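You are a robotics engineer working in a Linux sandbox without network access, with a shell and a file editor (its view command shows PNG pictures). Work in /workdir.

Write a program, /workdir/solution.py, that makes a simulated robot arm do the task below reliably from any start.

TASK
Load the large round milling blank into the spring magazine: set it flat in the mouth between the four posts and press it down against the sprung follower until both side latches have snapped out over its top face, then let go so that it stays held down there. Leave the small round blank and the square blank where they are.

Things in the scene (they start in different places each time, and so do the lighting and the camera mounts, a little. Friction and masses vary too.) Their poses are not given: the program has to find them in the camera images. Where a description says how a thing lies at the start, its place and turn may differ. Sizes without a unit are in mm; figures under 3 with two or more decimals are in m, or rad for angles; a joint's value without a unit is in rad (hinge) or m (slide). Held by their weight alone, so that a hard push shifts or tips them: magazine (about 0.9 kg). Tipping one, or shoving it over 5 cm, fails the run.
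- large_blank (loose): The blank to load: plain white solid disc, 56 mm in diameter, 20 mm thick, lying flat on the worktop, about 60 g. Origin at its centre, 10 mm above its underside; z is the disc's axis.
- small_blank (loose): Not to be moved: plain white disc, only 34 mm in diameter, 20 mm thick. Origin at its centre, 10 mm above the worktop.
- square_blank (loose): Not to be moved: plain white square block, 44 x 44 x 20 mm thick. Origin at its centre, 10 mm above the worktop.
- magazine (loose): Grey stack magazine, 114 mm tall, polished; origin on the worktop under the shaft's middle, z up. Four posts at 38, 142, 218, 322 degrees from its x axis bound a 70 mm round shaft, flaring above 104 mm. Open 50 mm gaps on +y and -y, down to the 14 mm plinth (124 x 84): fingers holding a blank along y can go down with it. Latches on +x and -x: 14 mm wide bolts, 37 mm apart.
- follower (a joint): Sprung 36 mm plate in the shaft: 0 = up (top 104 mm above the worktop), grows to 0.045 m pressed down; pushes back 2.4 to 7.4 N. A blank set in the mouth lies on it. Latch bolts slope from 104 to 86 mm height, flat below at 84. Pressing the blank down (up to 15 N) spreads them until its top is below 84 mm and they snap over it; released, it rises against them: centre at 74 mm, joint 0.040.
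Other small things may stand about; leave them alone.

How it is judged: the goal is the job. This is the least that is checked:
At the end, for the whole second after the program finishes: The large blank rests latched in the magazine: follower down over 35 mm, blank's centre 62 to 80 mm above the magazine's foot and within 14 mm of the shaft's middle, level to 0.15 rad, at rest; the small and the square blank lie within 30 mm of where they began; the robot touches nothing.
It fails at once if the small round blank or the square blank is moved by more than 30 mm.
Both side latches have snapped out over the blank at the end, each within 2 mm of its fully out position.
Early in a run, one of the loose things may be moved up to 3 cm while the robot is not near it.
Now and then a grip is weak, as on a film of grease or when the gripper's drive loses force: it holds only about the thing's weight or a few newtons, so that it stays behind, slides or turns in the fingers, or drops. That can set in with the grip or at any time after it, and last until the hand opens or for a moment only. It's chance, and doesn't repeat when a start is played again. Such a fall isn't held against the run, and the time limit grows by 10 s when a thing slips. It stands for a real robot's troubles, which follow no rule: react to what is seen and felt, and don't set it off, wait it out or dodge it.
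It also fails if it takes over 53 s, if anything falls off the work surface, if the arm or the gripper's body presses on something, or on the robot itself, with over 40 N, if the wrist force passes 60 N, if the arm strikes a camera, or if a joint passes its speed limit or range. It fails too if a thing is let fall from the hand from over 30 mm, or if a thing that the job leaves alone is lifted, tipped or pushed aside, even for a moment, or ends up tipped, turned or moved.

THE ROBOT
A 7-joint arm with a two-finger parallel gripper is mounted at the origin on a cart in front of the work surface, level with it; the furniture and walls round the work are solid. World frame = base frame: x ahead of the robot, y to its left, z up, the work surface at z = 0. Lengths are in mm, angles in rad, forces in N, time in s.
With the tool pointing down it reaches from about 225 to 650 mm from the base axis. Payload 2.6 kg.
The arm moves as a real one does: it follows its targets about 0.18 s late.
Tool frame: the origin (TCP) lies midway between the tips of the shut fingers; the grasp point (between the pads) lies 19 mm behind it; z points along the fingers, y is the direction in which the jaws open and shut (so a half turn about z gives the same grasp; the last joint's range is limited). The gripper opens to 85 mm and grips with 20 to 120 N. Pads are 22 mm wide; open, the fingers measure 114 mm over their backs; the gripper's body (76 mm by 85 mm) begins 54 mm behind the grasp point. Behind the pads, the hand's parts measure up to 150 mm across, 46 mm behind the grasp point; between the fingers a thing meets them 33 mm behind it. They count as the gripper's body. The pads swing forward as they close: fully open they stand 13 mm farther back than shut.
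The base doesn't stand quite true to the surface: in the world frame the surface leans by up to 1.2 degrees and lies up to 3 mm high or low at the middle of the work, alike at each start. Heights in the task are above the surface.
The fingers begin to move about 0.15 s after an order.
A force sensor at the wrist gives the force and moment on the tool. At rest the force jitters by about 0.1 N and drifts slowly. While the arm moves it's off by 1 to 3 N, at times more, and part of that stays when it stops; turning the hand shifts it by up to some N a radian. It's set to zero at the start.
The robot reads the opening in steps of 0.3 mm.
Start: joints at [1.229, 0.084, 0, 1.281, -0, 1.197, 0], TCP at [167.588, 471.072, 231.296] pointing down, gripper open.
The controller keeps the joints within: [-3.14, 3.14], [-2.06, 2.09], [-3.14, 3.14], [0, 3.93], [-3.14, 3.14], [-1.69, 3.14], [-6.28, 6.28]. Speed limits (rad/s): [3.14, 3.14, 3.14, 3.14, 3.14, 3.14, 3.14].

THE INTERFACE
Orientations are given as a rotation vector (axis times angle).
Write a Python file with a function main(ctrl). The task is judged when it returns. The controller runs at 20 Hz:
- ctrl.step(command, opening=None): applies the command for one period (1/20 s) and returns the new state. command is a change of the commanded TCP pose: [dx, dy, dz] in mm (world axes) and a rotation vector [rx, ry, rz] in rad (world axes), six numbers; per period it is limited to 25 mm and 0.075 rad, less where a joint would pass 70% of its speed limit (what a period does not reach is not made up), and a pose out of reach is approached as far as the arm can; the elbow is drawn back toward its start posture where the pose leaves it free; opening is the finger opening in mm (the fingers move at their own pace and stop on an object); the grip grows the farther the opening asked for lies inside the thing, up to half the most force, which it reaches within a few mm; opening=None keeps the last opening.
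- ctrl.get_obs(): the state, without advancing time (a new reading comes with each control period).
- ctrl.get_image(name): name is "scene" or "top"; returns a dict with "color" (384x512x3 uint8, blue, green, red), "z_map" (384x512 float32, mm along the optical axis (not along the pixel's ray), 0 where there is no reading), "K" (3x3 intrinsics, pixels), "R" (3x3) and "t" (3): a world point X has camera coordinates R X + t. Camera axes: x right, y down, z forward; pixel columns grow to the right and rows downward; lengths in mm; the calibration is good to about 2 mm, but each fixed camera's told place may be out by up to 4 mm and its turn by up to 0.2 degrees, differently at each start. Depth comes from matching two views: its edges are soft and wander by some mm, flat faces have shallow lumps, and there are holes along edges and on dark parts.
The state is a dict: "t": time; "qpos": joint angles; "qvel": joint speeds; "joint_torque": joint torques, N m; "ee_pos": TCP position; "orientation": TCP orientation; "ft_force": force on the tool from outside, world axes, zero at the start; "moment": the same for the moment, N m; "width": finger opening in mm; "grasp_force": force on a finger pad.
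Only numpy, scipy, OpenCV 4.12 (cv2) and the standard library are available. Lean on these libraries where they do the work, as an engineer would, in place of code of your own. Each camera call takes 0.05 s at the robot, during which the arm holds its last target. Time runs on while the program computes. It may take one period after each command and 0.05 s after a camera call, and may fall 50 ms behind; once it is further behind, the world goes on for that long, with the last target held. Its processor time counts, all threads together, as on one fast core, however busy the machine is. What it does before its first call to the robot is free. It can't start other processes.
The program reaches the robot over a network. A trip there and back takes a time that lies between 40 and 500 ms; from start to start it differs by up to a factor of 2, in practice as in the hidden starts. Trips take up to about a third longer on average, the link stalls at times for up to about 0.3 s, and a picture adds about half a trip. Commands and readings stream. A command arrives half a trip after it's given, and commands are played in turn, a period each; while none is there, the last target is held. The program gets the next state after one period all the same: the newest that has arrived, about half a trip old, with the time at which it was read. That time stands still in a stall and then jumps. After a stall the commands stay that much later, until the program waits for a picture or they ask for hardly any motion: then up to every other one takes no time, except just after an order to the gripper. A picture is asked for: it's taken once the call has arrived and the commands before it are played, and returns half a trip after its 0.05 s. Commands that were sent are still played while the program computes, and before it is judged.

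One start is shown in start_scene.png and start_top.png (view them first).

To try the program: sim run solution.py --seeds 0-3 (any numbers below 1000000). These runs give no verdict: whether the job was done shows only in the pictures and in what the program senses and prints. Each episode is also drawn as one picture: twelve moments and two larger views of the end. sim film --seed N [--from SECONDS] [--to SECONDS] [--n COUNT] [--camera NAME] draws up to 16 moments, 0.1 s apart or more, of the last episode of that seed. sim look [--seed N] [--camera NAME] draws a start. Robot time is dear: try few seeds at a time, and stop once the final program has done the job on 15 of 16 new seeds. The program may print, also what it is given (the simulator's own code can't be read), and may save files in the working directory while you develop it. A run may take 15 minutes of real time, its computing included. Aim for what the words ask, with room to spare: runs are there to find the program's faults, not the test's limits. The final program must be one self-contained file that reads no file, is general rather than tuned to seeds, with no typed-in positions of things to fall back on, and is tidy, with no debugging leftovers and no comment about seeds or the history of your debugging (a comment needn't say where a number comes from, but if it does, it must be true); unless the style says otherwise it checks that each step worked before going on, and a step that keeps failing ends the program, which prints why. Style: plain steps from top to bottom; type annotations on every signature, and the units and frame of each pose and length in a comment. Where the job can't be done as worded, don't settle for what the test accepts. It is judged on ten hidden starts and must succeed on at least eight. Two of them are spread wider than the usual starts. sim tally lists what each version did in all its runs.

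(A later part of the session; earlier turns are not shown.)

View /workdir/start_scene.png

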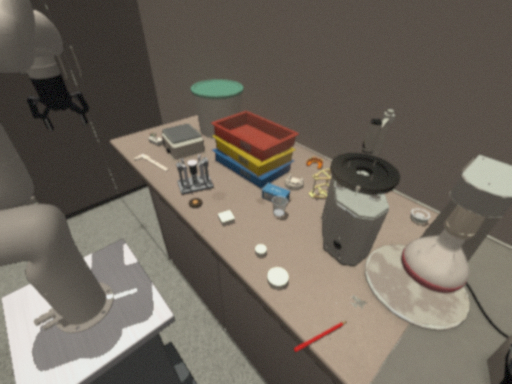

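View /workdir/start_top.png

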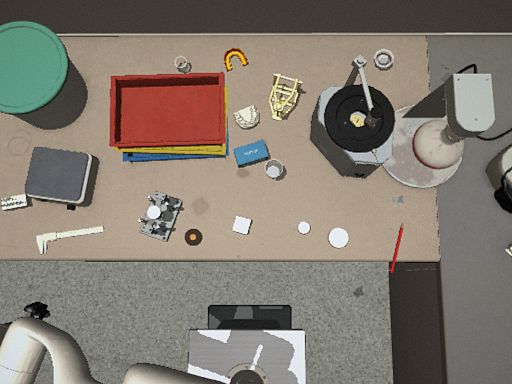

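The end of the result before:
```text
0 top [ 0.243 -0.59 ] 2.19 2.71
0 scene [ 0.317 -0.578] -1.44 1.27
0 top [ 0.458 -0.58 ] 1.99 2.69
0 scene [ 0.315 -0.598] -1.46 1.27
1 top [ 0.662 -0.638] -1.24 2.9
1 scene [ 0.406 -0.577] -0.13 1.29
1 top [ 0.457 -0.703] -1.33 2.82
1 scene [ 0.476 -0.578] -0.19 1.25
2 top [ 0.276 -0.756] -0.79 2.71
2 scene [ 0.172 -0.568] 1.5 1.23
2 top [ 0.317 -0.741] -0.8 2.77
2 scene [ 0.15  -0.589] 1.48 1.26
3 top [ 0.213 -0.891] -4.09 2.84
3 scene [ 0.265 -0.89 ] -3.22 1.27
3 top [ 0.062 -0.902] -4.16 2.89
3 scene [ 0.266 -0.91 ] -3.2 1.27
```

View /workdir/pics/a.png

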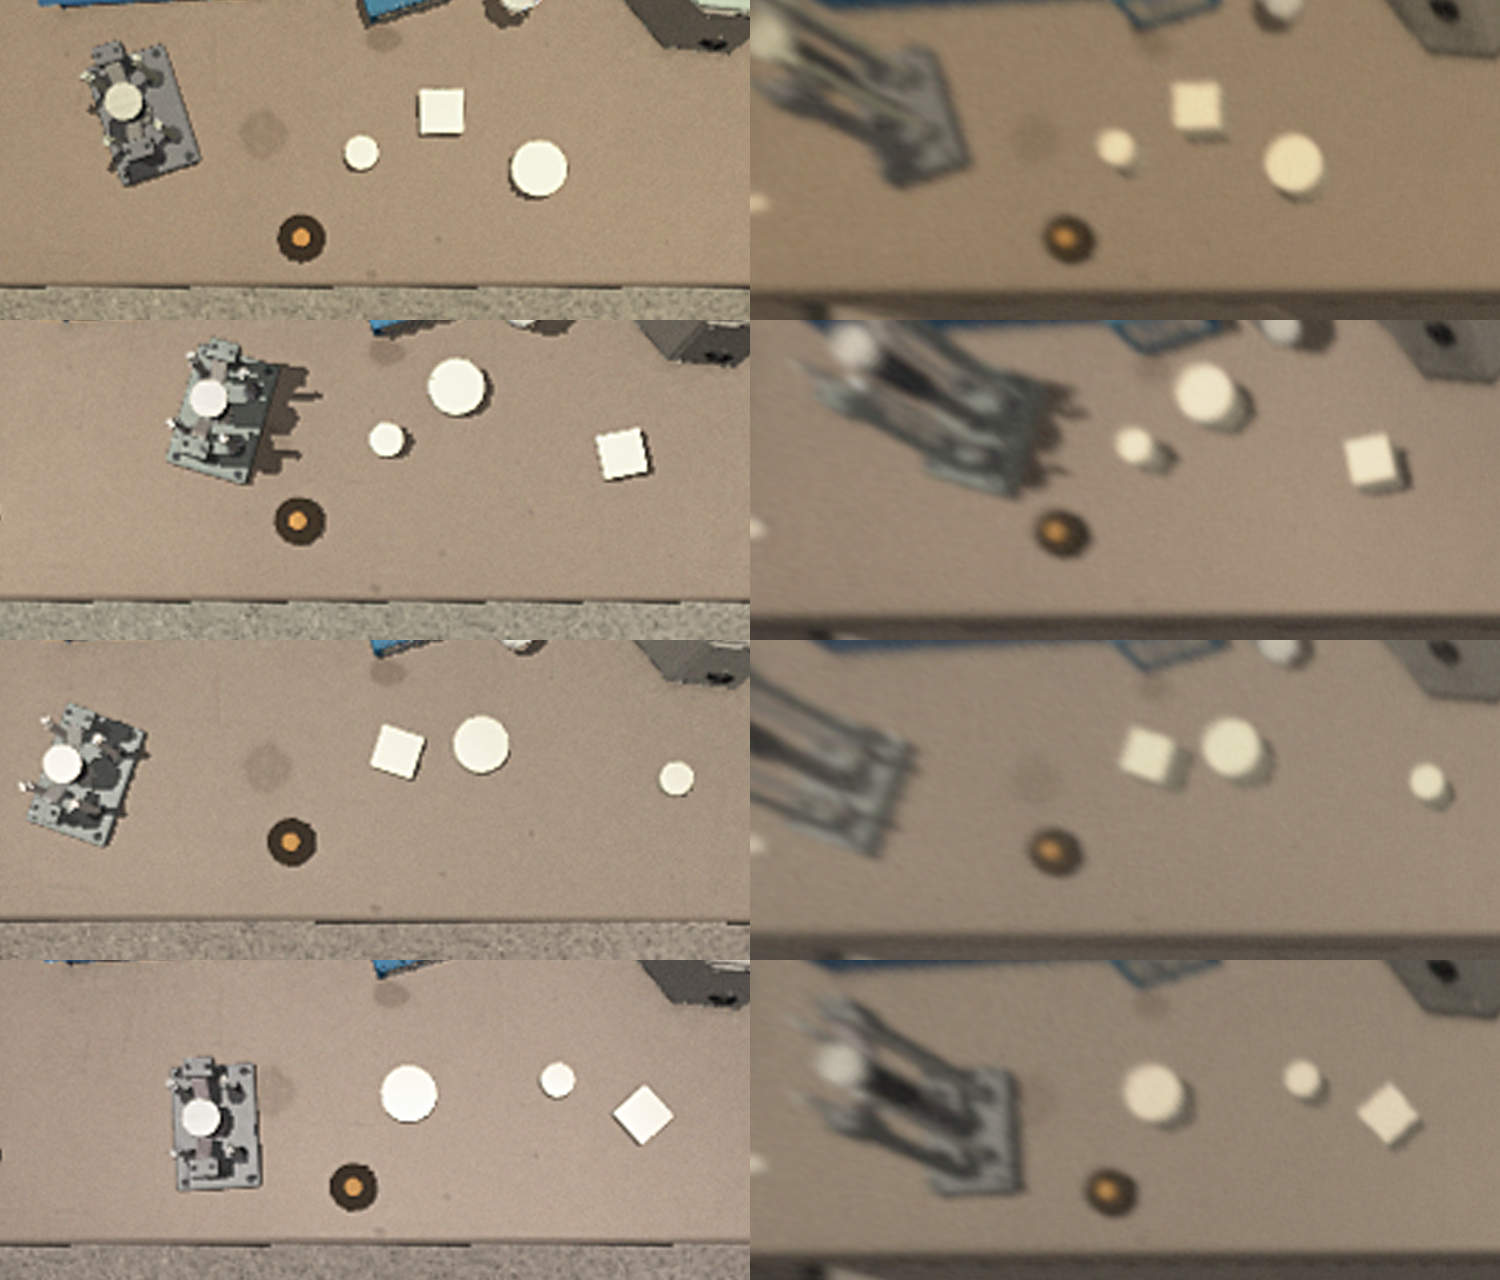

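```bash
cd /workdir; cat > per.py <<'E'
from __future__ import annotations
import cv2, numpy as np
from scipy import ndimage
BLANK_R=28.;BLANK_H=20.;FOLLOWER_R=18.;MOUTH_H=104.
REACH=(225.,650.)
class View:
    def __init__(self, image):
        self.K, self.R, self.t = (np.asarray(image[k], float) for k in "KRt")
        self.eye = -self.R.T @ self.t
        depth = image["z_map"]
        v, u = np.indices(depth.shape)
        rays = np.stack([u, v, np.ones_like(u)], -1) @ (np.linalg.inv(self.K).T @ self.R)
        self.points = (self.eye + rays * depth[..., None]).astype(np.float32)
        self.valid = depth > 0
        p = self.points[::2, ::2][self.valid[::2, ::2]]
        p = p[(p[:, 0] > REACH[0]) & (np.hypot(p[:, 0], p[:, 1]) < REACH[1]) & (abs(p[:, 2]) < 20)]
        A = np.c_[p[:, :2], np.ones(len(p))]
        keep = np.ones(len(p), bool)
        for _ in range(5):
            self.plane = np.linalg.lstsq(A[keep], p[keep, 2], rcond=None)[0]
            error = p[:, 2] - A @ self.plane
            keep = abs(error) < 2.2 * error[keep].std()
        h = self.points[..., 2] - self.surface(self.points[..., :2])
        near = ndimage.distance_transform_edt(~self.valid, return_distances=False, return_indices=True)
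        self.height = cv2.medianBlur(h[tuple(near)].astype(np.float32), 3)
        self.shade = np.log(cv2.cvtColor(image["color"], cv2.COLOR_BGR2GRAY).astype(np.float32) + 30)
    def surface(self, xy):
        return xy @ self.plane[:2] + self.plane[2]
    def rectify(self, layer, corner, size, height, cell):
        # row along x, col along y
        a, b, c = self.plane
        origin = np.append(corner, self.surface(corner) + height)
        H = self.K @ np.c_[self.R @ [0, cell, b * cell], self.R @ [cell, 0, a * cell], self.R @ origin + self.t]
        return cv2.warpPerspective(layer, H, (int(size[1]/cell)+1, int(size[0]/cell)+1), flags=cv2.INTER_LINEAR | cv2.WARP_INVERSE_MAP, borderMode=cv2.BORDER_REPLICATE)

def find_disc(view, radius, height, centre, span, tol=8):
    span=np.broadcast_to(span,2); pad=int(radius)+8
    corner=np.asarray(centre)-span-pad; size=2*(span+pad)
    shade=cv2.GaussianBlur(view.rectify(view.shade,corner,size,height,1.),(0,0),1.2)
    gx,gy=np.gradient(shade)
    x,y=np.mgrid[-pad:pad+1,-pad:pad+1].astype(np.float32); r=np.hypot(x,y)+1e-6
    ring=np.exp(-.5*((r-radius)/1.)**2); ring/=ring.sum()
    def rim(gx,gy):
        return -(cv2.matchTemplate(gx,ring*x/r,cv2.TM_CCORR)+cv2.matchTemplate(gy,ring*y/r,cv2.TM_CCORR))
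    n=np.hypot(gx,gy)+0.01
    score=rim(gx/n,gy/n)
    level=(abs(view.rectify(view.height,corner,size,height,1.)-height)<tol).astype(np.float32)
    face=(r<radius-5).astype(np.float32)
    cover=cv2.matchTemplate(level,face/face.sum(),cv2.TM_CCORR)
    tot=score*cover
    i=np.array(np.unravel_index(tot.argmax(),tot.shape))
    sharp=rim(gx,gy)
    a,b=np.indices(tot.shape)
    j=np.array(np.unravel_index(np.where(np.hypot(a-i[0],b-i[1])<4,sharp,-1).argmax(),tot.shape))
    second=tot[np.hypot(a-i[0],b-i[1])>30].max() if span.max()>40 else 0
    return corner+pad+i,corner+pad+j,score[tuple(i)],cover[tuple(i)],second

def find_mag(view,centre,span,cell=2.):
    span=np.broadcast_to(span,2); pad=80
    corner=np.asarray(centre)-span-pad; size=2*(span+pad)
    h=view.rectify(view.height,corner,size,MOUTH_H,cell)
    tall=((h>75)&(h<135)).astype(np.float32)
    x,y=np.mgrid[-pad:pad+1:cell,-pad:pad+1:cell]
    best=[]
    for yaw in np.radians(np.arange(-90,90,6)):
        u=abs(x*np.cos(yaw)+y*np.sin(yaw));v=abs(-x*np.sin(yaw)+y*np.cos(yaw))
        on=((u<60)&(v<7))|((u>42)&(u<60)&(v<14))|(np.hypot(u,v)<17)
        off=(np.hypot(u,v)<pad)&((v>36)|((u>46)&(v>22))|(u>68))
        s=cv2.matchTemplate(tall,(on/on.sum()-off/off.sum()).astype(np.float32),cv2.TM_CCORR)
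        i=np.unravel_index(s.argmax(),s.shape)
        best.append((s[i],yaw,corner+pad+cell*np.array(i)))
    s,yaw,c=max(best,key=lambda b:b[0])
    P=np.argwhere(tall>0)*cell+corner-c
    u=P@[np.cos(yaw),np.sin(yaw)];v=P@[-np.sin(yaw),np.cos(yaw)]
    e=[P[(sg*u>40)&(sg*u<70)&(abs(v)<24)].mean(0) for sg in(1,-1)]
    d=e[0]-e[1]
    return s,np.degrees(yaw),c,np.degrees(np.arctan2(d[1],d[0])),c+(e[0]+e[1])/2
if __name__=="__main__":
    import pickle,time
    np.set_printoptions(precision=1,suppress=True,linewidth=200);cv2.setNumThreads(1)
    f=lambda t:[np.round(a,2).tolist() for a in t]
    for k in range(4):
        o,out=pickle.load(open(f"data/p{k}.pkl","rb"))
        for n,im in sorted(out,key=lambda a:a[0],reverse=True):
            t0=time.time();v=View(im);t1=time.time()
            b=find_disc(v,28,20,(450,0),np.array([200,450]));t2=time.time()
            if n=='top': m=find_mag(v,(450,0),np.array([200,450]))
            t3=time.time()
            d=find_disc(v,18,104,m[2],15)
            print(k,n,f(b),f(m) if n=='top' else '',f(d),f([t1-t0,t2-t1,t3-t2]))
E
OMP_NUM_THREADS=1 python3 per.py
```

```text
0 top [[453, -139], [452, -139], 0.8899999856948853, 1.0, 0.23000000417232513] [0.8299999833106995, 18.0, [504.0, 256.0], 20.0, [504.87, 256.68]] [[507.0, 260.0], [507.0, 261.0], 0.8799999952316284, 0.8500000238418579, 0] [0.02, 0.04, 0.08]
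0 top [[452, -139], [452, -139], 0.8799999952316284, 1.0, 0.20999999344348907] [0.8299999833106995, 18.0, [504.0, 258.0], 19.22, [504.06, 257.41]] [[507.0, 260.0], [507.0, 260.0], 0.8799999952316284, 0.7599999904632568, 0] [0.02, 0.03, 0.08]
0 top [[452, -139], [452, -139], 0.8799999952316284, 0.9900000095367432, 0.23999999463558197] [0.8199999928474426, 18.0, [506.0, 258.0], 20.25, [505.8, 258.73]] [[507.0, 260.0], [507.0, 261.0], 0.8700000047683716, 0.8500000238418579, 0] [0.02, 0.03, 0.08]
0 scene [[457, -144], [457, -144], 0.8100000023841858, 1.0, 0.6800000071525574]  [[513.0, 255.0], [513.0, 256.0], 0.6600000262260437, 1.0, 0] [0.02, 0.03, 0.0]
0 scene [[458, -143], [457, -144], 0.8100000023841858, 1.0, 0.6899999976158142]  [[512.0, 256.0], [512.0, 256.0], 0.6600000262260437, 1.0, 0] [0.02, 0.03, 0.0]
1 top [[554, -56], [554, -56], 0.8999999761581421, 1.0, 0.23000000417232513] [0.8299999833106995, -18.0, [524.0, 178.0], -18.01, [525.33, 176.51]] [[527.0, 181.0], [528.0, 180.0], 0.8500000238418579, 0.9599999785423279, 0] [0.02, 0.03, 0.08]
1 top [[554, -56], [554, -56], 0.8999999761581421, 1.0, 0.23999999463558197] [0.8399999737739563, -18.0, [524.0, 176.0], -18.76, [525.23, 176.29]] [[527.0, 181.0], [528.0, 180.0], 0.8500000238418579, 0.9399999976158142, 0] [0.02, 0.03, 0.08]
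1 top [[554, -56], [554, -56], 0.8999999761581421, 0.9900000095367432, 0.27000001072883606] [0.8299999833106995, -18.0, [526.0, 176.0], -19.07, [526.92, 176.18]] [[527.0, 181.0], [528.0, 180.0], 0.8500000238418579, 0.9399999976158142, 0] [0.02, 0.03, 0.09]
1 scene [[548, -54], [547, -55], 0.7900000214576721, 1.0, 0.6600000262260437]  [[518.0, 177.0], [520.0, 180.0], 0.6399999856948853, 0.949999988079071, 0] [0.02, 0.03, 0.0]
1 scene [[548, -54], [547, -55], 0.7900000214576721, 1.0, 0.6499999761581421]  [[520.0, 180.0], [521.0, 182.0], 0.7300000190734863, 0.9900000095367432, 0] [0.02, 0.03, 0.0]
2 top [[517, -81], [517, -81], 0.8799999952316284, 0.9900000095367432, 0.2199999988079071] [0.8700000047683716, -18.0, [484.0, 314.0], -19.61, [484.38, 313.98]] [[485.0, 318.0], [485.0, 318.0], 0.8799999952316284, 0.9800000190734863, 0] [0.02, 0.03, 0.08]
2 top [[517, -81], [517, -81], 0.8799999952316284, 1.0, 0.23999999463558197] [0.8700000047683716, -18.0, [484.0, 314.0], -18.03, [484.01, 313.73]] [[485.0, 318.0], [485.0, 318.0], 0.8799999952316284, 0.949999988079071, 0] [0.02, 0.03, 0.08]
2 top [[517, -81], [517, -81], 0.8799999952316284, 0.9700000286102295, 0.25] [0.8399999737739563, -18.0, [482.0, 316.0], -17.19, [483.29, 314.08]] [[485.0, 318.0], [485.0, 318.0], 0.8799999952316284, 0.9900000095367432, 0] [0.02, 0.03, 0.08]
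2 scene [[513, -81], [513, -81], 0.7799999713897705, 1.0, 0.6100000143051147]  [[479.0, 313.0], [481.0, 316.0], 0.699999988079071, 0.8899999856948853, 0] [0.02, 0.03, 0.0]
2 scene [[513, -81], [513, -81], 0.7799999713897705, 1.0, 0.6299999952316284]  [[479.0, 313.0], [481.0, 316.0], 0.699999988079071, 0.8899999856948853, 0] [0.02, 0.03, 0.0]
3 top [[487, -8], [487, -8], 0.8600000143051147, 1.0, 0.23999999463558197] [0.8299999833106995, 6.0, [454.0, 184.0], 4.69, [452.22, 185.51]] [[455.0, 187.0], [454.0, 187.0], 0.8700000047683716, 0.949999988079071, 0] [0.02, 0.03, 0.08]
3 top [[487, -8], [487, -8], 0.8600000143051147, 1.0, 0.23999999463558197] [0.8299999833106995, 6.0, [454.0, 184.0], 4.95, [453.05, 185.51]] [[454.0, 187.0], [454.0, 187.0], 0.8799999952316284, 0.8999999761581421, 0] [0.02, 0.03, 0.09]
3 top [[487, -8], [487, -8], 0.8600000143051147, 1.0, 0.23999999463558197] [0.8100000023841858, 6.0, [452.0, 184.0], 5.34, [450.91, 185.83]] [[454.0, 187.0], [454.0, 187.0], 0.8799999952316284, 0.9100000262260437, 0] [0.02, 0.03, 0.08]
3 scene [[488, -3], [487, -3], 0.7799999713897705, 1.0, 0.5699999928474426]  [[455.0, 193.0], [454.0, 193.0], 0.6899999976158142, 0.9900000095367432, 0] [0.02, 0.03, 0.0]
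3 scene [[487, -3], [487, -3], 0.7799999713897705, 1.0, 0.5899999737739563]  [[455.0, 191.0], [455.0, 193.0], 0.6600000262260437, 0.9399999976158142, 0] [0.02, 0.03, 0.0]
```

```bash
cd /workdir; cat > solution.py <<'E'
"""Load the large round blank into the spring magazine.

The blank is picked up, set on the follower and released. Once the top camera shows it
lying in the mouth, it is pressed down with the fingertips until the latches hold it.

Units: mm, rad, N, s. Positions (xy, xyz) are in the world frame, a "height" is measured
up from the worktop, and a "yaw" is a turn about the world's z axis from its x axis.
"""
from __future__ import annotations

from dataclasses import dataclass
from typing import Any

import cv2
import numpy as np
from scipy import ndimage
from scipy.spatial.transform import Rotation, Slerp

Array = np.ndarray

# The parts (mm).
BLANK_RADIUS = 28.0
BLANK_THICKNESS = 20.0
FOLLOWER_RADIUS = 18.0
FOLLOWER_HEIGHT = 104.0      # its top, when it is up
FOLLOWER_TRAVEL = 45.0
LATCH_HEIGHT = 84.0          # underside of the bolts
SEATED_HEIGHT = FOLLOWER_HEIGHT + BLANK_THICKNESS   # top of a blank lying in the mouth

# The robot.
PERIOD = 0.05                # s
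MIN_REACH, MAX_REACH = 225.0, 650.0   # mm from the base axis
OPEN_WIDTH = 80.0            # mm, to straddle the blank
GRIP_WIDTH = 46.0            # mm, far enough inside the blank for a firm grip
PRESS_WIDTH = 26.0           # mm, puts the fingertips on the blank to either side of the bolts

# The plan. Heights of the TCP (mm) and speeds (mm/s).
GRASP_HEIGHT = 2.0           # the pads then end about 6 mm above the worktop
CARRY_HEIGHT = 140.0         # a held blank clears the posts
TRAVEL_HEIGHT = 160.0        # the fingertips clear a blank lying in the mouth
TRAVEL_SPEED = 400.0
CARRY_SPEED = 250.0
APPROACH_SPEED = 80.0


class Failure(Exception):
    """A step went wrong in a way that the program cannot mend."""


@dataclass
class Magazine:
    centre: Array            # xy of the shaft's middle (mm)
    yaw: float               # of the axis through the latches (rad)


def along(xy: Array, yaw: float) -> tuple[Array, Array]:
    """Components (mm) of world offsets xy along and across the direction yaw."""
    c, s = np.cos(yaw), np.sin(yaw)
    return xy @ [c, s], xy @ [-s, c]


def plane_z(plane: Array, xy: Array) -> Array:
    """World z (mm) at xy of the plane z = plane[0] x + plane[1] y + plane[2]."""
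    return xy @ plane[:2] + plane[2]


class View:
    """One picture, with its depth turned into heights above the worktop."""

    def __init__(self, image: dict[str, Array], shift: Array, plane: Array | None) -> None:
        """shift: xyz correction (mm) of the camera's told place; plane: the worktop, if known."""
        self.K, self.R = np.asarray(image["K"]), np.asarray(image["R"])
        self.eye = -self.R.T @ image["t"] + shift   # xyz of the camera
        depth = image["z_map"]
        nearest = ndimage.distance_transform_edt(depth <= 0, return_distances=False, return_indices=True)
        depth = cv2.medianBlur(depth[tuple(nearest)], 3)
        v, u = np.indices(depth.shape)
        rays = np.stack([u, v, np.ones_like(u)], -1) @ (np.linalg.inv(self.K).T @ self.R)
        points = self.eye + rays * depth[..., None]
        self.plane = fit_worktop(points[::2, ::2]) if plane is None else plane
        self.xy = points[..., :2]
        self.height = (points[..., 2] - plane_z(self.plane, self.xy)).astype(np.float32)
        self.shade = np.log(cv2.cvtColor(image["color"], cv2.COLOR_BGR2GRAY).astype(np.float32) + 30)

    def rectify(self, layer: Array, corner: Array, size: Array, height: float, cell: float) -> Array:
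        """Resample a layer on the level `height`: item [i, j] lies at xy = corner + cell (i, j)."""
        origin = np.append(corner, plane_z(self.plane, corner) + height) - self.eye
        grid = np.column_stack([cell * np.array([0, 1, self.plane[1]]), cell * np.array([1, 0, self.plane[0]]), origin])
        rows, columns = (size / cell).astype(int) + 1
        return cv2.warpPerspective(layer, self.K @ self.R @ grid, (columns, rows),
                                   flags=cv2.INTER_LINEAR | cv2.WARP_INVERSE_MAP, borderMode=cv2.BORDER_REPLICATE)


def fit_worktop(points: Array) -> Array:
    """The plane through those world points (mm) that lie on the worktop within reach."""
    x, y, z = points.reshape(-1, 3).T
    near = (x > MIN_REACH) & (np.hypot(x, y) < MAX_REACH) & (abs(z) < 20)
    design, z = np.column_stack([x[near], y[near], np.ones(near.sum())]), z[near]
    keep = np.ones(len(z), bool)
    for _ in range(6):
        plane = np.linalg.lstsq(design[keep], z[keep], rcond=None)[0]
        error = z - design @ plane
        keep = abs(error) < 2.2 * error[keep].std()
    return plane


WORK_CENTRE = np.array([(MIN_REACH + MAX_REACH) / 2, 0.0])          # xy: a box round the arm's reach
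WORK_SPAN = np.array([(MAX_REACH - MIN_REACH) / 2 - 0.5, 520.0])    # its half sides (mm)


def find_disc(view: View, radius: float, height: float, centre: Array, span: Array | float) -> Array | None:
    """xy of a bright disc with its top face at `height`, at most `span` from centre (all mm)."""
    pad = int(radius) + 6
    half = np.broadcast_to(span, 2) + pad
    corner = centre - half
    gx, gy = np.gradient(cv2.GaussianBlur(view.rectify(view.shade, corner, 2 * half, height, 1.0), (0, 0), 1.2))
    x, y = np.mgrid[-pad:pad + 1, -pad:pad + 1].astype(np.float32)
    r = np.hypot(x, y) + 1e-6
    ring = np.exp(-0.5 * (r - radius) ** 2)
    ring /= ring.sum()
    # The share of the rim along which the picture brightens inward...
    strength = np.hypot(gx, gy) + 0.01
    rim = -sum(cv2.matchTemplate(g / strength, ring * d / r, cv2.TM_CCORR) for g, d in ((gx, x), (gy, y)))
    # ...and the share of the face that lies at the right height.
    level = (abs(view.rectify(view.height, corner, 2 * half, height, 1.0) - height) < 9).astype(np.float32)
    face = (r < radius - 6).astype(np.float32)
    cover = cv2.matchTemplate(level, face / face.sum(), cv2.TM_CCORR)
    score = np.where(cover > 0.6, rim, 0)
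    best = np.unravel_index(score.argmax(), score.shape)
    print("  disc", radius, height, np.round(corner + pad + best, 1), round(float(score[best]), 2), round(float(cover[best]), 2))
    return corner + pad + best if score[best] > 0.5 else None


def find_magazine(top: View, centre: Array, span: Array | float) -> Magazine | None:
    """Find the bar that the latch housings form at the mouth's height, within span (mm) of centre."""
    pad, cell = 80, 2.0
    half = np.broadcast_to(span, 2) + pad
    corner = centre - half
    height = top.rectify(top.height, corner, 2 * half, FOLLOWER_HEIGHT, cell)
    tall = ((height > 70) & (height < 135)).astype(np.float32)
    offsets = np.moveaxis(np.mgrid[-pad:pad + 1:cell, -pad:pad + 1:cell], 0, -1)
    fits = []
    for yaw in np.radians(np.arange(-90, 90, 9)):
        u, v = np.abs(along(offsets, yaw))
        r = np.hypot(u, v)
        bar = (u < 60) & ((v < 7) | ((u > 42) & (v < 14)) | (r < 17))
        around = (r < pad) & ((v > 36) | ((u > 46) & (v > 22)) | (u > 68))
        score = cv2.matchTemplate(tall, (bar / bar.sum() - around / around.sum()).astype(np.float32), cv2.TM_CCORR)
        fits.append((score.max(), yaw, corner + pad + cell * np.array(np.unravel_index(score.argmax(), score.shape))))
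    score, yaw, middle = max(fits, key=lambda fit: fit[0])
    if score < 0.55:
        return None
    points = corner + cell * np.argwhere(tall)
    u, v = along(points - middle, yaw)
    front, back = (points[(abs(u - end) < 15) & (abs(v) < 24)].mean(0) for end in (55, -55))
    print("  mag", round(float(score), 2), np.round((front + back) / 2, 1), np.degrees(np.arctan2(*(front - back)[::-1])).round(1))
    return Magazine((front + back) / 2, float(np.arctan2(*(front - back)[::-1])))


class Robot:
    """The arm and its cameras. Keeps the commanded TCP pose and the newest state."""

    def __init__(self, ctrl: Any) -> None:
        self.ctrl = ctrl
        self.state = ctrl.get_obs()
        self.position = np.array(self.state["ee_pos"], float)           # commanded xyz (mm)
        self.rotation = Rotation.from_rotvec(self.state["orientation"])  # commanded, tool to world
        self.shifts = {"top": np.zeros(3), "scene": np.zeros(3)}        # camera corrections, xyz (mm)
        self.worktop: Array | None = None

    def look(self, camera: str) -> View:
        view = View(self.ctrl.get_image(camera), self.shifts[camera], self.worktop)
        self.state = self.ctrl.get_obs()
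        return view

    def step(self, position: Array, rotation: Rotation, opening: float | None = None) -> None:
        turn = (rotation * self.rotation.inv()).as_rotvec()
        self.state = self.ctrl.step(np.concatenate([position - self.position, turn]), opening)
        self.position, self.rotation = position, rotation

    def hold(self, seconds: float, opening: float | None = None) -> None:
        for _ in range(round(seconds / PERIOD)):
            self.step(self.position, self.rotation, opening)

    def yaw(self) -> float:
        x_axis = self.rotation.apply([1, 0, 0])
        return float(np.arctan2(x_axis[1], x_axis[0]))

    def move(self, xy: Array, height: float, speed: float, yaw: float | None = None, opening: float | None = None) -> None:
        goal = np.append(xy, plane_z(self.worktop, xy) + height)
        start, rotation = self.position, self.rotation
        if yaw is not None:
            lean = Rotation.from_rotvec([self.worktop[1], -self.worktop[0], 0])
            rotation = lean * Rotation.from_euler("xz", [np.pi, yaw])
        turn = Slerp([0, 1], Rotation.concatenate([self.rotation, rotation]))
        distance, angle = np.linalg.norm(goal - start), (rotation * self.rotation.inv()).magnitude()
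        duration = max(1.5 * distance / speed, np.sqrt(6 * distance / 1500), 1.5 * angle / 1.3, PERIOD)
        for s in np.linspace(0, 1, int(np.ceil(duration / PERIOD)) + 1)[1:]:
            share = s * s * (3 - 2 * s)
            self.step(start + share * (goal - start), turn(share), opening)

    def settle(self, tolerance: float = 1.0) -> None:
        for _ in range(40):
            if np.linalg.norm(self.state["ee_pos"] - self.position) < tolerance:
                return
            self.hold(PERIOD)
        raise Failure(f"the arm does not reach its target {self.state['ee_pos'] - self.position}")

    def set_fingers(self, opening: float) -> None:
        widths = []
        for _ in range(40):
            self.hold(PERIOD, opening)
            if abs(self.state["width"] - opening) < 2 or (opening < 50 and self.state["grasp_force"] > 20):
                return


def main(ctrl: Any) -> None:
    cv2.setNumThreads(1)
    robot = Robot(ctrl)
    top, scene = robot.look("top"), robot.look("scene")
    blank = find_disc(top, BLANK_RADIUS, BLANK_THICKNESS, WORK_CENTRE, WORK_SPAN)
    mag = find_magazine(top, WORK_CENTRE, WORK_SPAN)
    follower = find_disc(top, FOLLOWER_RADIUS, FOLLOWER_HEIGHT, mag.centre, 10)
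    gap = find_disc(scene, BLANK_RADIUS, BLANK_THICKNESS, blank, 18) - blank
    print("gap", gap, find_disc(scene, FOLLOWER_RADIUS, FOLLOWER_HEIGHT, follower, 18) - follower)
    robot.worktop = (top.plane + scene.plane) / 2
    for name, view, sign in (("top", top, 1), ("scene", scene, -1)):
        robot.shifts[name] = np.append(sign * gap / 2, plane_z(robot.worktop - view.plane, blank))
    robot.move(np.array([280, blank[1]]), TRAVEL_HEIGHT, TRAVEL_SPEED, mag.yaw, OPEN_WIDTH)
    robot.settle(5)
    top = robot.look("top")
    blank = find_disc(top, BLANK_RADIUS, BLANK_THICKNESS, blank, 45)
    mag = find_magazine(top, mag.centre, 45)
    mag.centre = find_disc(top, FOLLOWER_RADIUS, FOLLOWER_HEIGHT, mag.centre, 10)
    pts = (top.height > 9) & (np.linalg.norm(top.xy - blank, axis=-1) > 36) & (np.linalg.norm(top.xy - blank, axis=-1) < 110)
    best = []
    for d in np.radians(np.arange(-90, 91, 10)):
        u, v = np.abs(along(top.xy[pts] - blank, mag.yaw + d))
        c = np.hypot(np.maximum(u - 14, 0), np.maximum(v - 55, 0)).min(initial=99)
        best.append((min(c, 20) - 3 * abs(d), d, c))
    _, d, c = max(best)
    print("yaw", d, c)
    robot.move(blank, 60, TRAVEL_SPEED, mag.yaw + d)
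    robot.settle()
    find_disc(robot.look("scene"), BLANK_RADIUS, BLANK_THICKNESS, blank, 35)
    robot.move(blank, GRASP_HEIGHT, APPROACH_SPEED)
    robot.settle()
    robot.set_fingers(GRIP_WIDTH)
    robot.hold(0.2)
    print("width", robot.state["width"], robot.state["grasp_force"])
    robot.move(blank, 45, CARRY_SPEED)
    robot.settle(3)
    robot.look("scene")
    top = robot.look("top")
    find_magazine(top, mag.centre, 45)
    robot.move(blank, CARRY_HEIGHT, CARRY_SPEED)
    robot.move(mag.centre, CARRY_HEIGHT, CARRY_SPEED, mag.yaw)
    robot.settle()
    find_disc(robot.look("scene"), FOLLOWER_RADIUS, FOLLOWER_HEIGHT, mag.centre, 35)
    robot.move(mag.centre, FOLLOWER_HEIGHT + GRASP_HEIGHT - 2, 40)
    robot.settle()
    robot.set_fingers(72)
    robot.move(mag.centre, TRAVEL_HEIGHT, CARRY_SPEED)
    robot.move(np.array([280, mag.centre[1]]), TRAVEL_HEIGHT, TRAVEL_SPEED, opening=PRESS_WIDTH)
    robot.settle(5)
    top = robot.look("top")
    find_magazine(top, mag.centre, 45)
    seated = find_disc(top, BLANK_RADIUS, SEATED_HEIGHT, mag.centre, 20)
    if seated is None:
        return
    print("seated", along(seated - mag.centre, mag.yaw))
    robot.move(mag.centre, TRAVEL_HEIGHT, TRAVEL_SPEED)
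    robot.move(mag.centre, SEATED_HEIGHT + 8, CARRY_SPEED)
    robot.settle()
    robot.hold(0.3)
    f0 = robot.state["ft_force"][2]
    robot.move(mag.centre, 90, 35)
    for _ in range(90):
        if robot.state["ft_force"][2] - f0 > 20:
            break
        robot.step(robot.position - [0, 0, 0.2], robot.rotation)
    robot.hold(0.6)
    robot.move(mag.centre, 95, 30)
    robot.move(mag.centre, TRAVEL_HEIGHT, CARRY_SPEED)
    robot.move(np.array([280, mag.centre[1]]), TRAVEL_HEIGHT, TRAVEL_SPEED)
    robot.settle(5)
    top = robot.look("top")
    robot.look("scene")
    find_magazine(top, mag.centre, 45)
    find_disc(top, BLANK_RADIUS, LATCH_HEIGHT, mag.centre, 20)
    print("worktop", robot.worktop, plane_z(robot.worktop, mag.centre))
E
cat > wrap_tail.py <<'E'

# ---- development recorder ----
_main = main
class _Rec:
    def __init__(s, c): s.c=c; s.log=[]; s.ims=[]; s.cmd=np.array(c.get_obs()['ee_pos'],float)
    def get_obs(s): return s.c.get_obs()
    def step(s, a, opening=None):
        o=s.c.step(a,opening); s.cmd=s.cmd+np.array(a[:3]); s.log.append((s.cmd,opening,o)); return o
    def get_image(s,n):
        im=s.c.get_image(n); o=s.c.get_obs(); s.ims.append((n,o,im)); print(f"[{o['t']:.2f}] {n}"); return im
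def main(ctrl):
    import pickle, traceback
    r=_Rec(ctrl)
    try: _main(r)
    except Exception: print(traceback.format_exc())
    import zlib
    tag="%08x"%zlib.crc32(r.ims[0][2]['t'].tobytes())
    pickle.dump((r.log,r.ims),open(f"/workdir/data/r_{tag}.pkl","wb")); print("log",tag)
E
cat solution.py wrap_tail.py > dev.py; sim run dev.py --seeds 0-1
```

```text
seed 0: ran (17.93 s, 0.17 s of it while the program computed)
  peaks (forces smoothed over 0.04 s; joint_speed as a share of its limit): {'wrist_N': 16.94, 'joint_speed': 0.44}
  printed:
    [0.19] top
    [0.44] scene
      disc 28.0 20.0 [516.5 -80. ] 0.88 1.0
      mag 0.9 [484.  313.7] -19.7
      disc 18.0 104.0 [485.  318.7] 0.89 1.0
      disc 28.0 20.0 [513.5 -81. ] 0.78 1.0
      disc 18.0 104.0 [483.  319.7] 0.76 0.61
    gap [-3. -1.] [-2.  1.]
    [3.22] top
      disc 28.0 20.0 [515.5 -81. ] 0.88 1.0
      mag 0.88 [481.4 313. ] -18.2
      disc 18.0 104.0 [483.4 318. ] 0.89 0.93
    yaw -0.5235987755982988 26.538995560367574
    [5.03] scene
      disc 28.0 20.0 [519.5 -75. ] 0.41 0.6
    width 46.008 0.0
    [8.44] scene
    [8.70] top
      mag 0.89 [482.9 313.7] -18.8
    [12.46] scene
      disc 18.0 104.0 [483.4 321. ] 0.42 0.89
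    [16.57] top
      mag 0.9 [482.1 312.9] -18.6
      disc 28.0 124.0 [463.4 298. ] 0.0 0.0
    log 341bcade
seed 1: ran (17.19 s, 0.16 s of it while the program computed)
  peaks (forces smoothed over 0.04 s; joint_speed as a share of its limit): {'wrist_N': 16.79, 'joint_speed': 0.43}
  printed:
    [0.16] top
    [0.36] scene
      disc 28.0 20.0 [ 452.5 -139. ] 0.89 1.0
      mag 0.85 [504.5 256.5] 20.1
      disc 18.0 104.0 [506.5 260.5] 0.89 0.92
      disc 28.0 20.0 [ 457.5 -144. ] 0.82 1.0
      disc 18.0 104.0 [513.5 257.5] 0.67 0.98
    gap [ 5. -5.] [ 7. -3.]
    [3.28] top
      disc 28.0 20.0 [ 455.5 -141. ] 0.88 1.0
      mag 0.83 [507.1 254.9] 20.6
      disc 18.0 104.0 [509.1 257.9] 0.89 0.91
    yaw 0.0 45.550539976569155
    [4.85] scene
      disc 28.0 20.0 [ 445.5 -159. ] 0.47 1.0
    width 46.008 0.0
    [8.06] scene
    [8.27] top
      mag 0.85 [506.9 254. ] 19.3
    [11.88] scene
      disc 18.0 104.0 [524.1 259.9] 0.35 0.63
    [15.84] top
      mag 0.82 [506.7 255.3] 20.9
      disc 28.0 124.0 [489.1 237.9] 0.0 0.0
    log 2a57833a
seed 0 drawn, picture: /workdir/pics/film_6_0.png
seed 1 drawn, picture: /workdir/pics/film_6_1.png
2 run
```

View /workdir/pics/film_6_0.png

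```bash
cd /workdir; cat > show.py <<'E'
import pickle,sys,numpy as np,cv2
from scipy.spatial.transform import Rotation as R
np.set_printoptions(precision=1,suppress=True,linewidth=200)
log,ims=pickle.load(open(f"data/r_{sys.argv[1]}.pkl","rb"))
a,b=float(sys.argv[2]),float(sys.argv[3]);n=int(sys.argv[4]) if len(sys.argv)>4 else 1
for c,op,o in log[::n]:
    if a<=o['t']<=b: print(f"{o['t']:.2f}",c,o['ee_pos'],o['ft_force'],op,round(o['width'],1),round(o['grasp_force'],1))
t=[im['color'] for n,o,im in ims]
while len(t)%3:t.append(t[0]*0)
cv2.imwrite('pics/a.png',np.vstack([np.hstack(t[i:i+3]) for i in range(0,len(t),3)]))
E
python3 show.py 341bcade 4.2 8.5
```

View /workdir/pics/a.png

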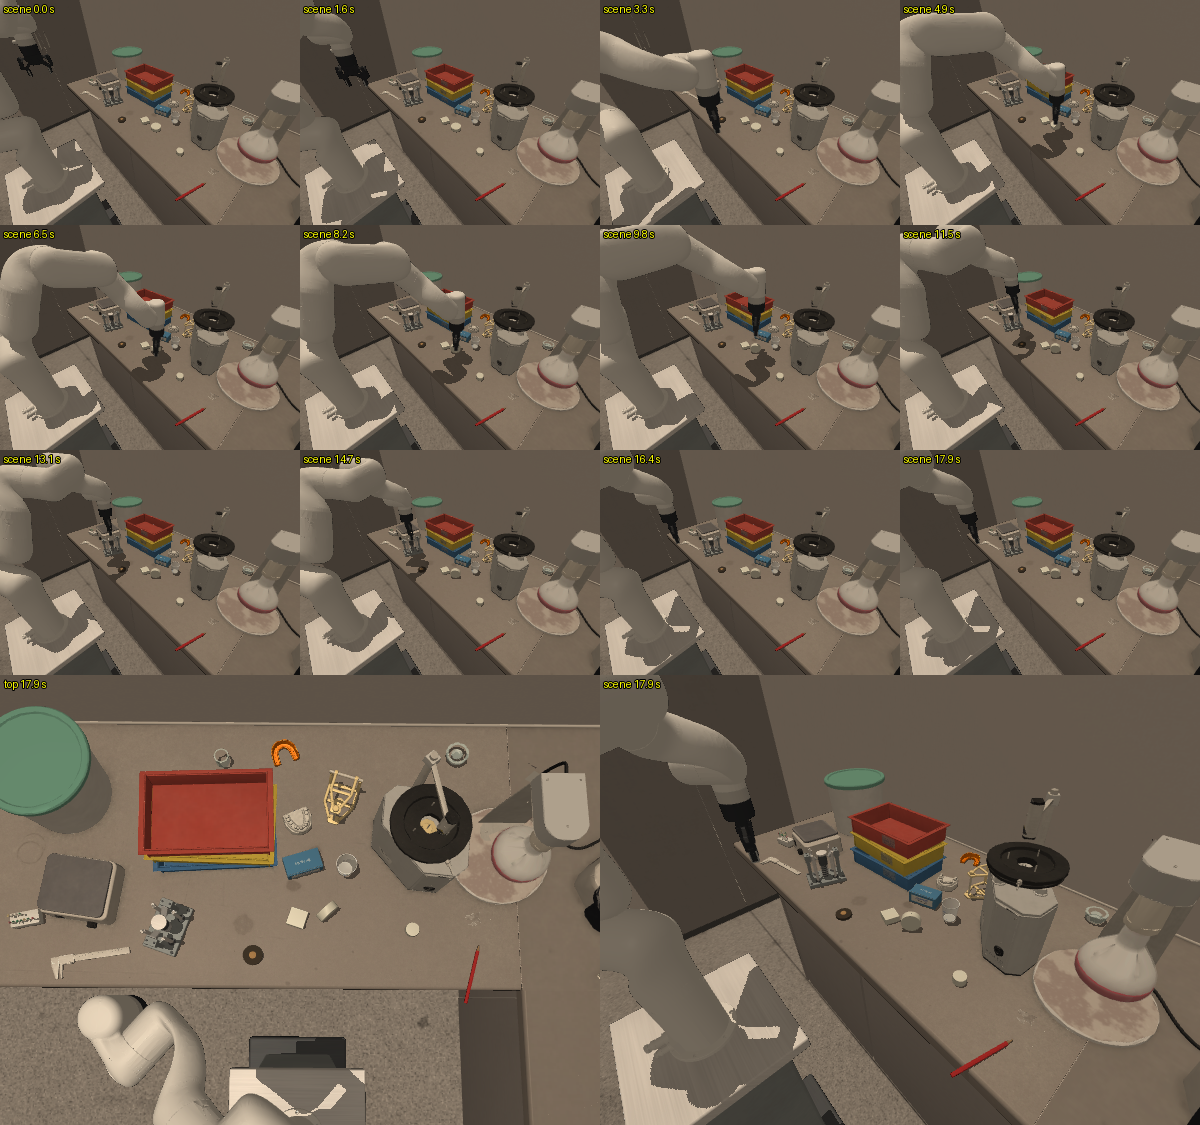

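```text
4.22 [509.5 -81.   64. ] [435.  -81.3  97.6] [ 2.3 -5.3  0.4] None 80.0 0.0
4.28 [513.9 -81.   62.1] [450.1 -81.4  91.1] [ 2.7 -4.5  0.8] None 80.0 0.0
4.33 [515.5 -81.   61.4] [464.2 -81.4  84.8] [ 1.7 -4.2  0.1] None 80.0 0.0
4.38 [515.5 -81.   61.4] [476.9 -81.3  79.1] [ 1.5 -3.2 -0.3] None 80.0 0.0
4.42 [515.5 -81.   61.4] [488.1 -81.2  74. ] [ 1.6 -4.4 -0.6] None 80.0 0.0
4.47 [515.5 -81.   61.4] [497.2 -81.1  69.8] [ 3.  -3.6 -1.1] None 80.0 0.0
4.53 [515.5 -81.   61.4] [504.2 -81.   66.4] [ 3.  -3.7 -0.8] None 80.0 0.0
4.58 [515.5 -81.   61.4] [508.8 -80.9  64.1] [ 2.5 -4.2 -0.7] None 80.0 0.0
4.62 [515.5 -81.   61.4] [511.6 -80.8  62.7] [ 2.4 -4.7 -0.3] None 80.0 0.0
4.67 [515.5 -81.   61.4] [513.1 -80.9  62. ] [ 1.9 -4.9 -0.5] None 80.0 0.0
4.72 [515.5 -81.   61.4] [514.3 -80.9  61.6] [ 1.9 -4.4 -0. ] None 80.0 0.0
4.77 [515.5 -81.   61.4] [514.7 -80.9  61.4] [ 1.4 -4.7 -0.1] None 80.0 0.0
5.08 [515.5 -81.   61.1] [515.5 -81.   61.4] [ 1.6 -4.5 -0.1] None 80.0 0.0
5.13 [515.5 -81.   60.1] [515.5 -81.   61.4] [ 1.4 -4.5 -0.1] None 80.0 0.0
5.18 [515.5 -81.   58.5] [515.5 -81.   61.4] [ 1.6 -4.4 -0.1] None 80.0 0.0
5.22 [515.5 -81.   56.4] [515.5 -81.   61.4] [ 1.5 -4.4 -0.1] None 80.0 0.0
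5.28 [515.5 -81.   53.8] [515.5 -81.   61.4] [ 1.6 -4.5 -0. ] None 80.0 0.0
5.33 [515.5 -81.   50.8] [515.6 -81.   61.1] [ 1.6 -4.5  0. ] None 80.0 0.0
5.38 [515.5 -81.   47.6] [515.6 -81.   60.7] [ 1.5 -4.3  0.2] None 80.0 0.0
5.43 [515.5 -81.   44. ] [515.7 -81.   59.6] [ 1.6 -4.4  0.2] None 80.0 0.0
5.48 [515.5 -81.   40.3] [515.7 -81.   58.2] [ 1.5 -4.7  0.3] None 80.0 0.0
5.53 [515.5 -81.   36.4] [515.7 -81.   56.2] [ 1.8 -4.6  0.4] None 80.0 0.0
5.58 [515.5 -81.   32.4] [515.7 -81.   53.8] [ 1.4 -4.4  0.5] None 80.0 0.0
5.63 [515.5 -81.   28.5] [515.7 -81.   51. ] [ 1.2 -4.2  0.2] None 80.0 0.0
5.68 [515.5 -81.   24.6] [515.7 -81.   47.9] [ 2.  -4.1  0.7] None 80.0 0.0
5.73 [515.5 -81.   20.9] [515.7 -81.   44.5] [ 2.2 -4.7  0.8] None 80.0 0.0
5.78 [515.5 -81.   17.3] [515.7 -81.   40.9] [ 1.8 -5.1  0.5] None 80.0 0.0
5.83 [515.5 -81.   14. ] [515.7 -81.   37.1] [ 1.9 -4.8 -0.1] None 80.0 0.0
5.88 [515.5 -81.   11.1] [515.6 -81.   33.2] [ 1.7 -5.   0.7] None 80.0 0.0
5.93 [515.5 -81.    8.5] [515.6 -81.   29.4] [ 2.3 -4.2  0.5] None 80.0 0.0
5.97 [515.5 -81.    6.4] [515.6 -81.   26.2] [ 1.9 -4.7  0.4] None 80.0 0.0
6.03 [515.5 -81.    4.8] [515.5 -81.   21.9] [ 1.7 -4.4  0.2] None 80.0 0.0
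6.08 [515.5 -81.    3.8] [515.5 -81.   18.4] [ 1.7 -4.  -0.2] None 80.0 0.0
6.13 [515.5 -81.    3.4] [515.4 -81.   15.1] [ 1.3 -4.5 -0. ] None 80.0 0.0
6.18 [515.5 -81.    3.4] [515.4 -81.   12.1] [ 1.5 -4.5  0.4] None 80.0 0.0
6.23 [515.5 -81.    3.4] [516.2 -80.9  10.3] [-0.9 -0.8 17.6] None 80.0 9.0
6.28 [515.5 -81.    3.4] [518.1 -80.4  10.1] [ 0.  -0.6 15.9] None 80.0 7.9
6.33 [515.5 -81.    3.4] [519.3 -80.    9.7] [ 1.3 -0.3 17.3] None 80.0 8.5
6.38 [515.5 -81.    3.4] [520.  -79.8   9.5] [ 2.6 -0.3 16.3] None 80.0 8.3
6.43 [515.5 -81.    3.4] [520.6 -79.7   9.2] [ 3.2 -1.1 15.1] None 80.0 7.7
6.48 [515.5 -81.    3.4] [520.7 -79.9   8.9] [ 3.7 -2.4 11.6] None 80.0 5.7
6.53 [515.5 -81.    3.4] [519.9 -80.1   8.1] [ 2.1 -4.5  2.8] None 80.0 1.1
6.58 [515.5 -81.    3.4] [517.6 -80.5   5.9] [ 1.3 -4.6  0.4] None 80.0 0.4
6.63 [515.5 -81.    3.4] [516.5 -80.7   4.7] [ 1.6 -4.3  0.5] None 80.0 0.3
6.68 [515.5 -81.    3.4] [516.  -80.9   4.1] [ 2.2 -4.3  0.6] None 80.0 0.3
6.73 [515.5 -81.    3.4] [515.8 -80.9   3.9] [ 1.9 -4.3  0.7] 46.0 80.0 0.3
6.78 [515.5 -81.    3.4] [515.8 -80.9   3.8] [ 1.8 -4.1  0.6] 46.0 80.0 0.3
6.83 [515.5 -81.    3.4] [515.8 -80.9   3.7] [ 1.7 -4.1  0.6] 46.0 80.0 0.2
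6.88 [515.5 -81.    3.4] [515.8 -80.9   3.7] [ 1.8 -4.1  0.5] 46.0 80.0 0.2
6.93 [515.5 -81.    3.4] [515.8 -81.    3.7] [ 1.8 -4.1  0.6] 46.0 80.0 0.3
6.98 [515.5 -81.    3.4] [515.8 -80.9   3.7] [ 2.  -4.1  0.6] 46.0 79.4 0.2
7.03 [515.5 -81.    3.4] [515.8 -80.9   3.7] [ 1.9 -4.4  0.2] 46.0 73.2 0.1
7.08 [515.5 -81.    3.4] [515.7 -80.9   3.6] [ 1.7 -4.2  0.1] 46.0 67.4 0.1
7.13 [515.5 -81.    3.4] [515.6 -80.9   3.5] [ 1.6 -4.2 -0. ] 46.0 59.0 0.1
7.18 [515.5 -81.    3.4] [515.5 -81.    3.5] [ 1.5 -4.2  0.1] 46.0 51.5 0.0
7.23 [515.5 -81.    3.4] [515.5 -80.9   3.5] [ 1.6 -4.2 -0. ] 46.0 46.3 0.0
7.28 [515.5 -81.    3.4] [515.5 -81.    3.4] [ 1.7 -4.2  0.1] None 46.0 0.0
7.33 [515.5 -81.    3.4] [515.5 -81.    3.4] [ 1.7 -4.2  0.1] None 46.0 0.0
7.38 [515.5 -81.    3.4] [515.5 -81.    3.4] [ 1.7 -4.4  0. ] None 46.0 0.0
7.43 [515.5 -81.    3.4] [515.5 -81.    3.4] [ 1.7 -4.3  0.1] None 46.0 0.0
7.47 [515.5 -81.    4.9] [515.5 -81.    3.4] [ 1.7 -4.2 -0. ] None 46.0 0.0
7.53 [515.5 -81.    8.9] [515.5 -81.    3.4] [ 1.6 -4.3  0. ] None 46.0 0.0
7.58 [515.5 -81.   14.6] [515.5 -81.    3.4] [ 1.7 -4.3  0. ] None 46.0 0.0
7.63 [515.5 -81.   21.4] [515.5 -81.    3.5] [ 1.7 -4.3  0. ] None 46.0 0.0
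7.68 [515.5 -81.   28.5] [515.4 -81.    3.6] [ 1.5 -4.3 -0.2] None 46.0 0.0
7.73 [515.5 -81.   35.3] [515.2 -80.9   4.5] [ 1.6 -4.  -0.4] None 46.0 0.0
7.78 [515.5 -81.   41. ] [515.  -80.9   6.6] [ 1.8 -4.  -0.8] None 46.0 0.0
7.83 [515.5 -81.   45. ] [514.9 -80.9  10.1] [ 1.7 -4.1 -0.5] None 46.0 0.0
7.88 [515.5 -81.   46.4] [514.9 -80.9  15. ] [ 1.7 -4.   0.1] None 46.0 0.0
7.92 [515.5 -81.   46.4] [515.  -80.9  19.8] [ 1.4 -3.5  0.5] None 46.0 0.0
7.98 [515.5 -81.   46.4] [515.3 -80.9  27.1] [ 0.8 -4.7  0.1] None 46.0 0.0
8.03 [515.5 -81.   46.4] [515.6 -81.   33.1] [ 1.5 -4.8  0. ] None 46.0 0.0
8.08 [515.5 -81.   46.4] [515.9 -81.   38.2] [ 1.7 -4.1  0.8] None 46.0 0.0
8.13 [515.5 -81.   46.4] [516.1 -81.1  41.9] [ 1.5 -4.6  0.5] None 46.0 0.0
8.18 [515.5 -81.   46.4] [516.2 -81.1  44.2] [ 1.6 -4.2  0.5] None 46.0 0.0
```

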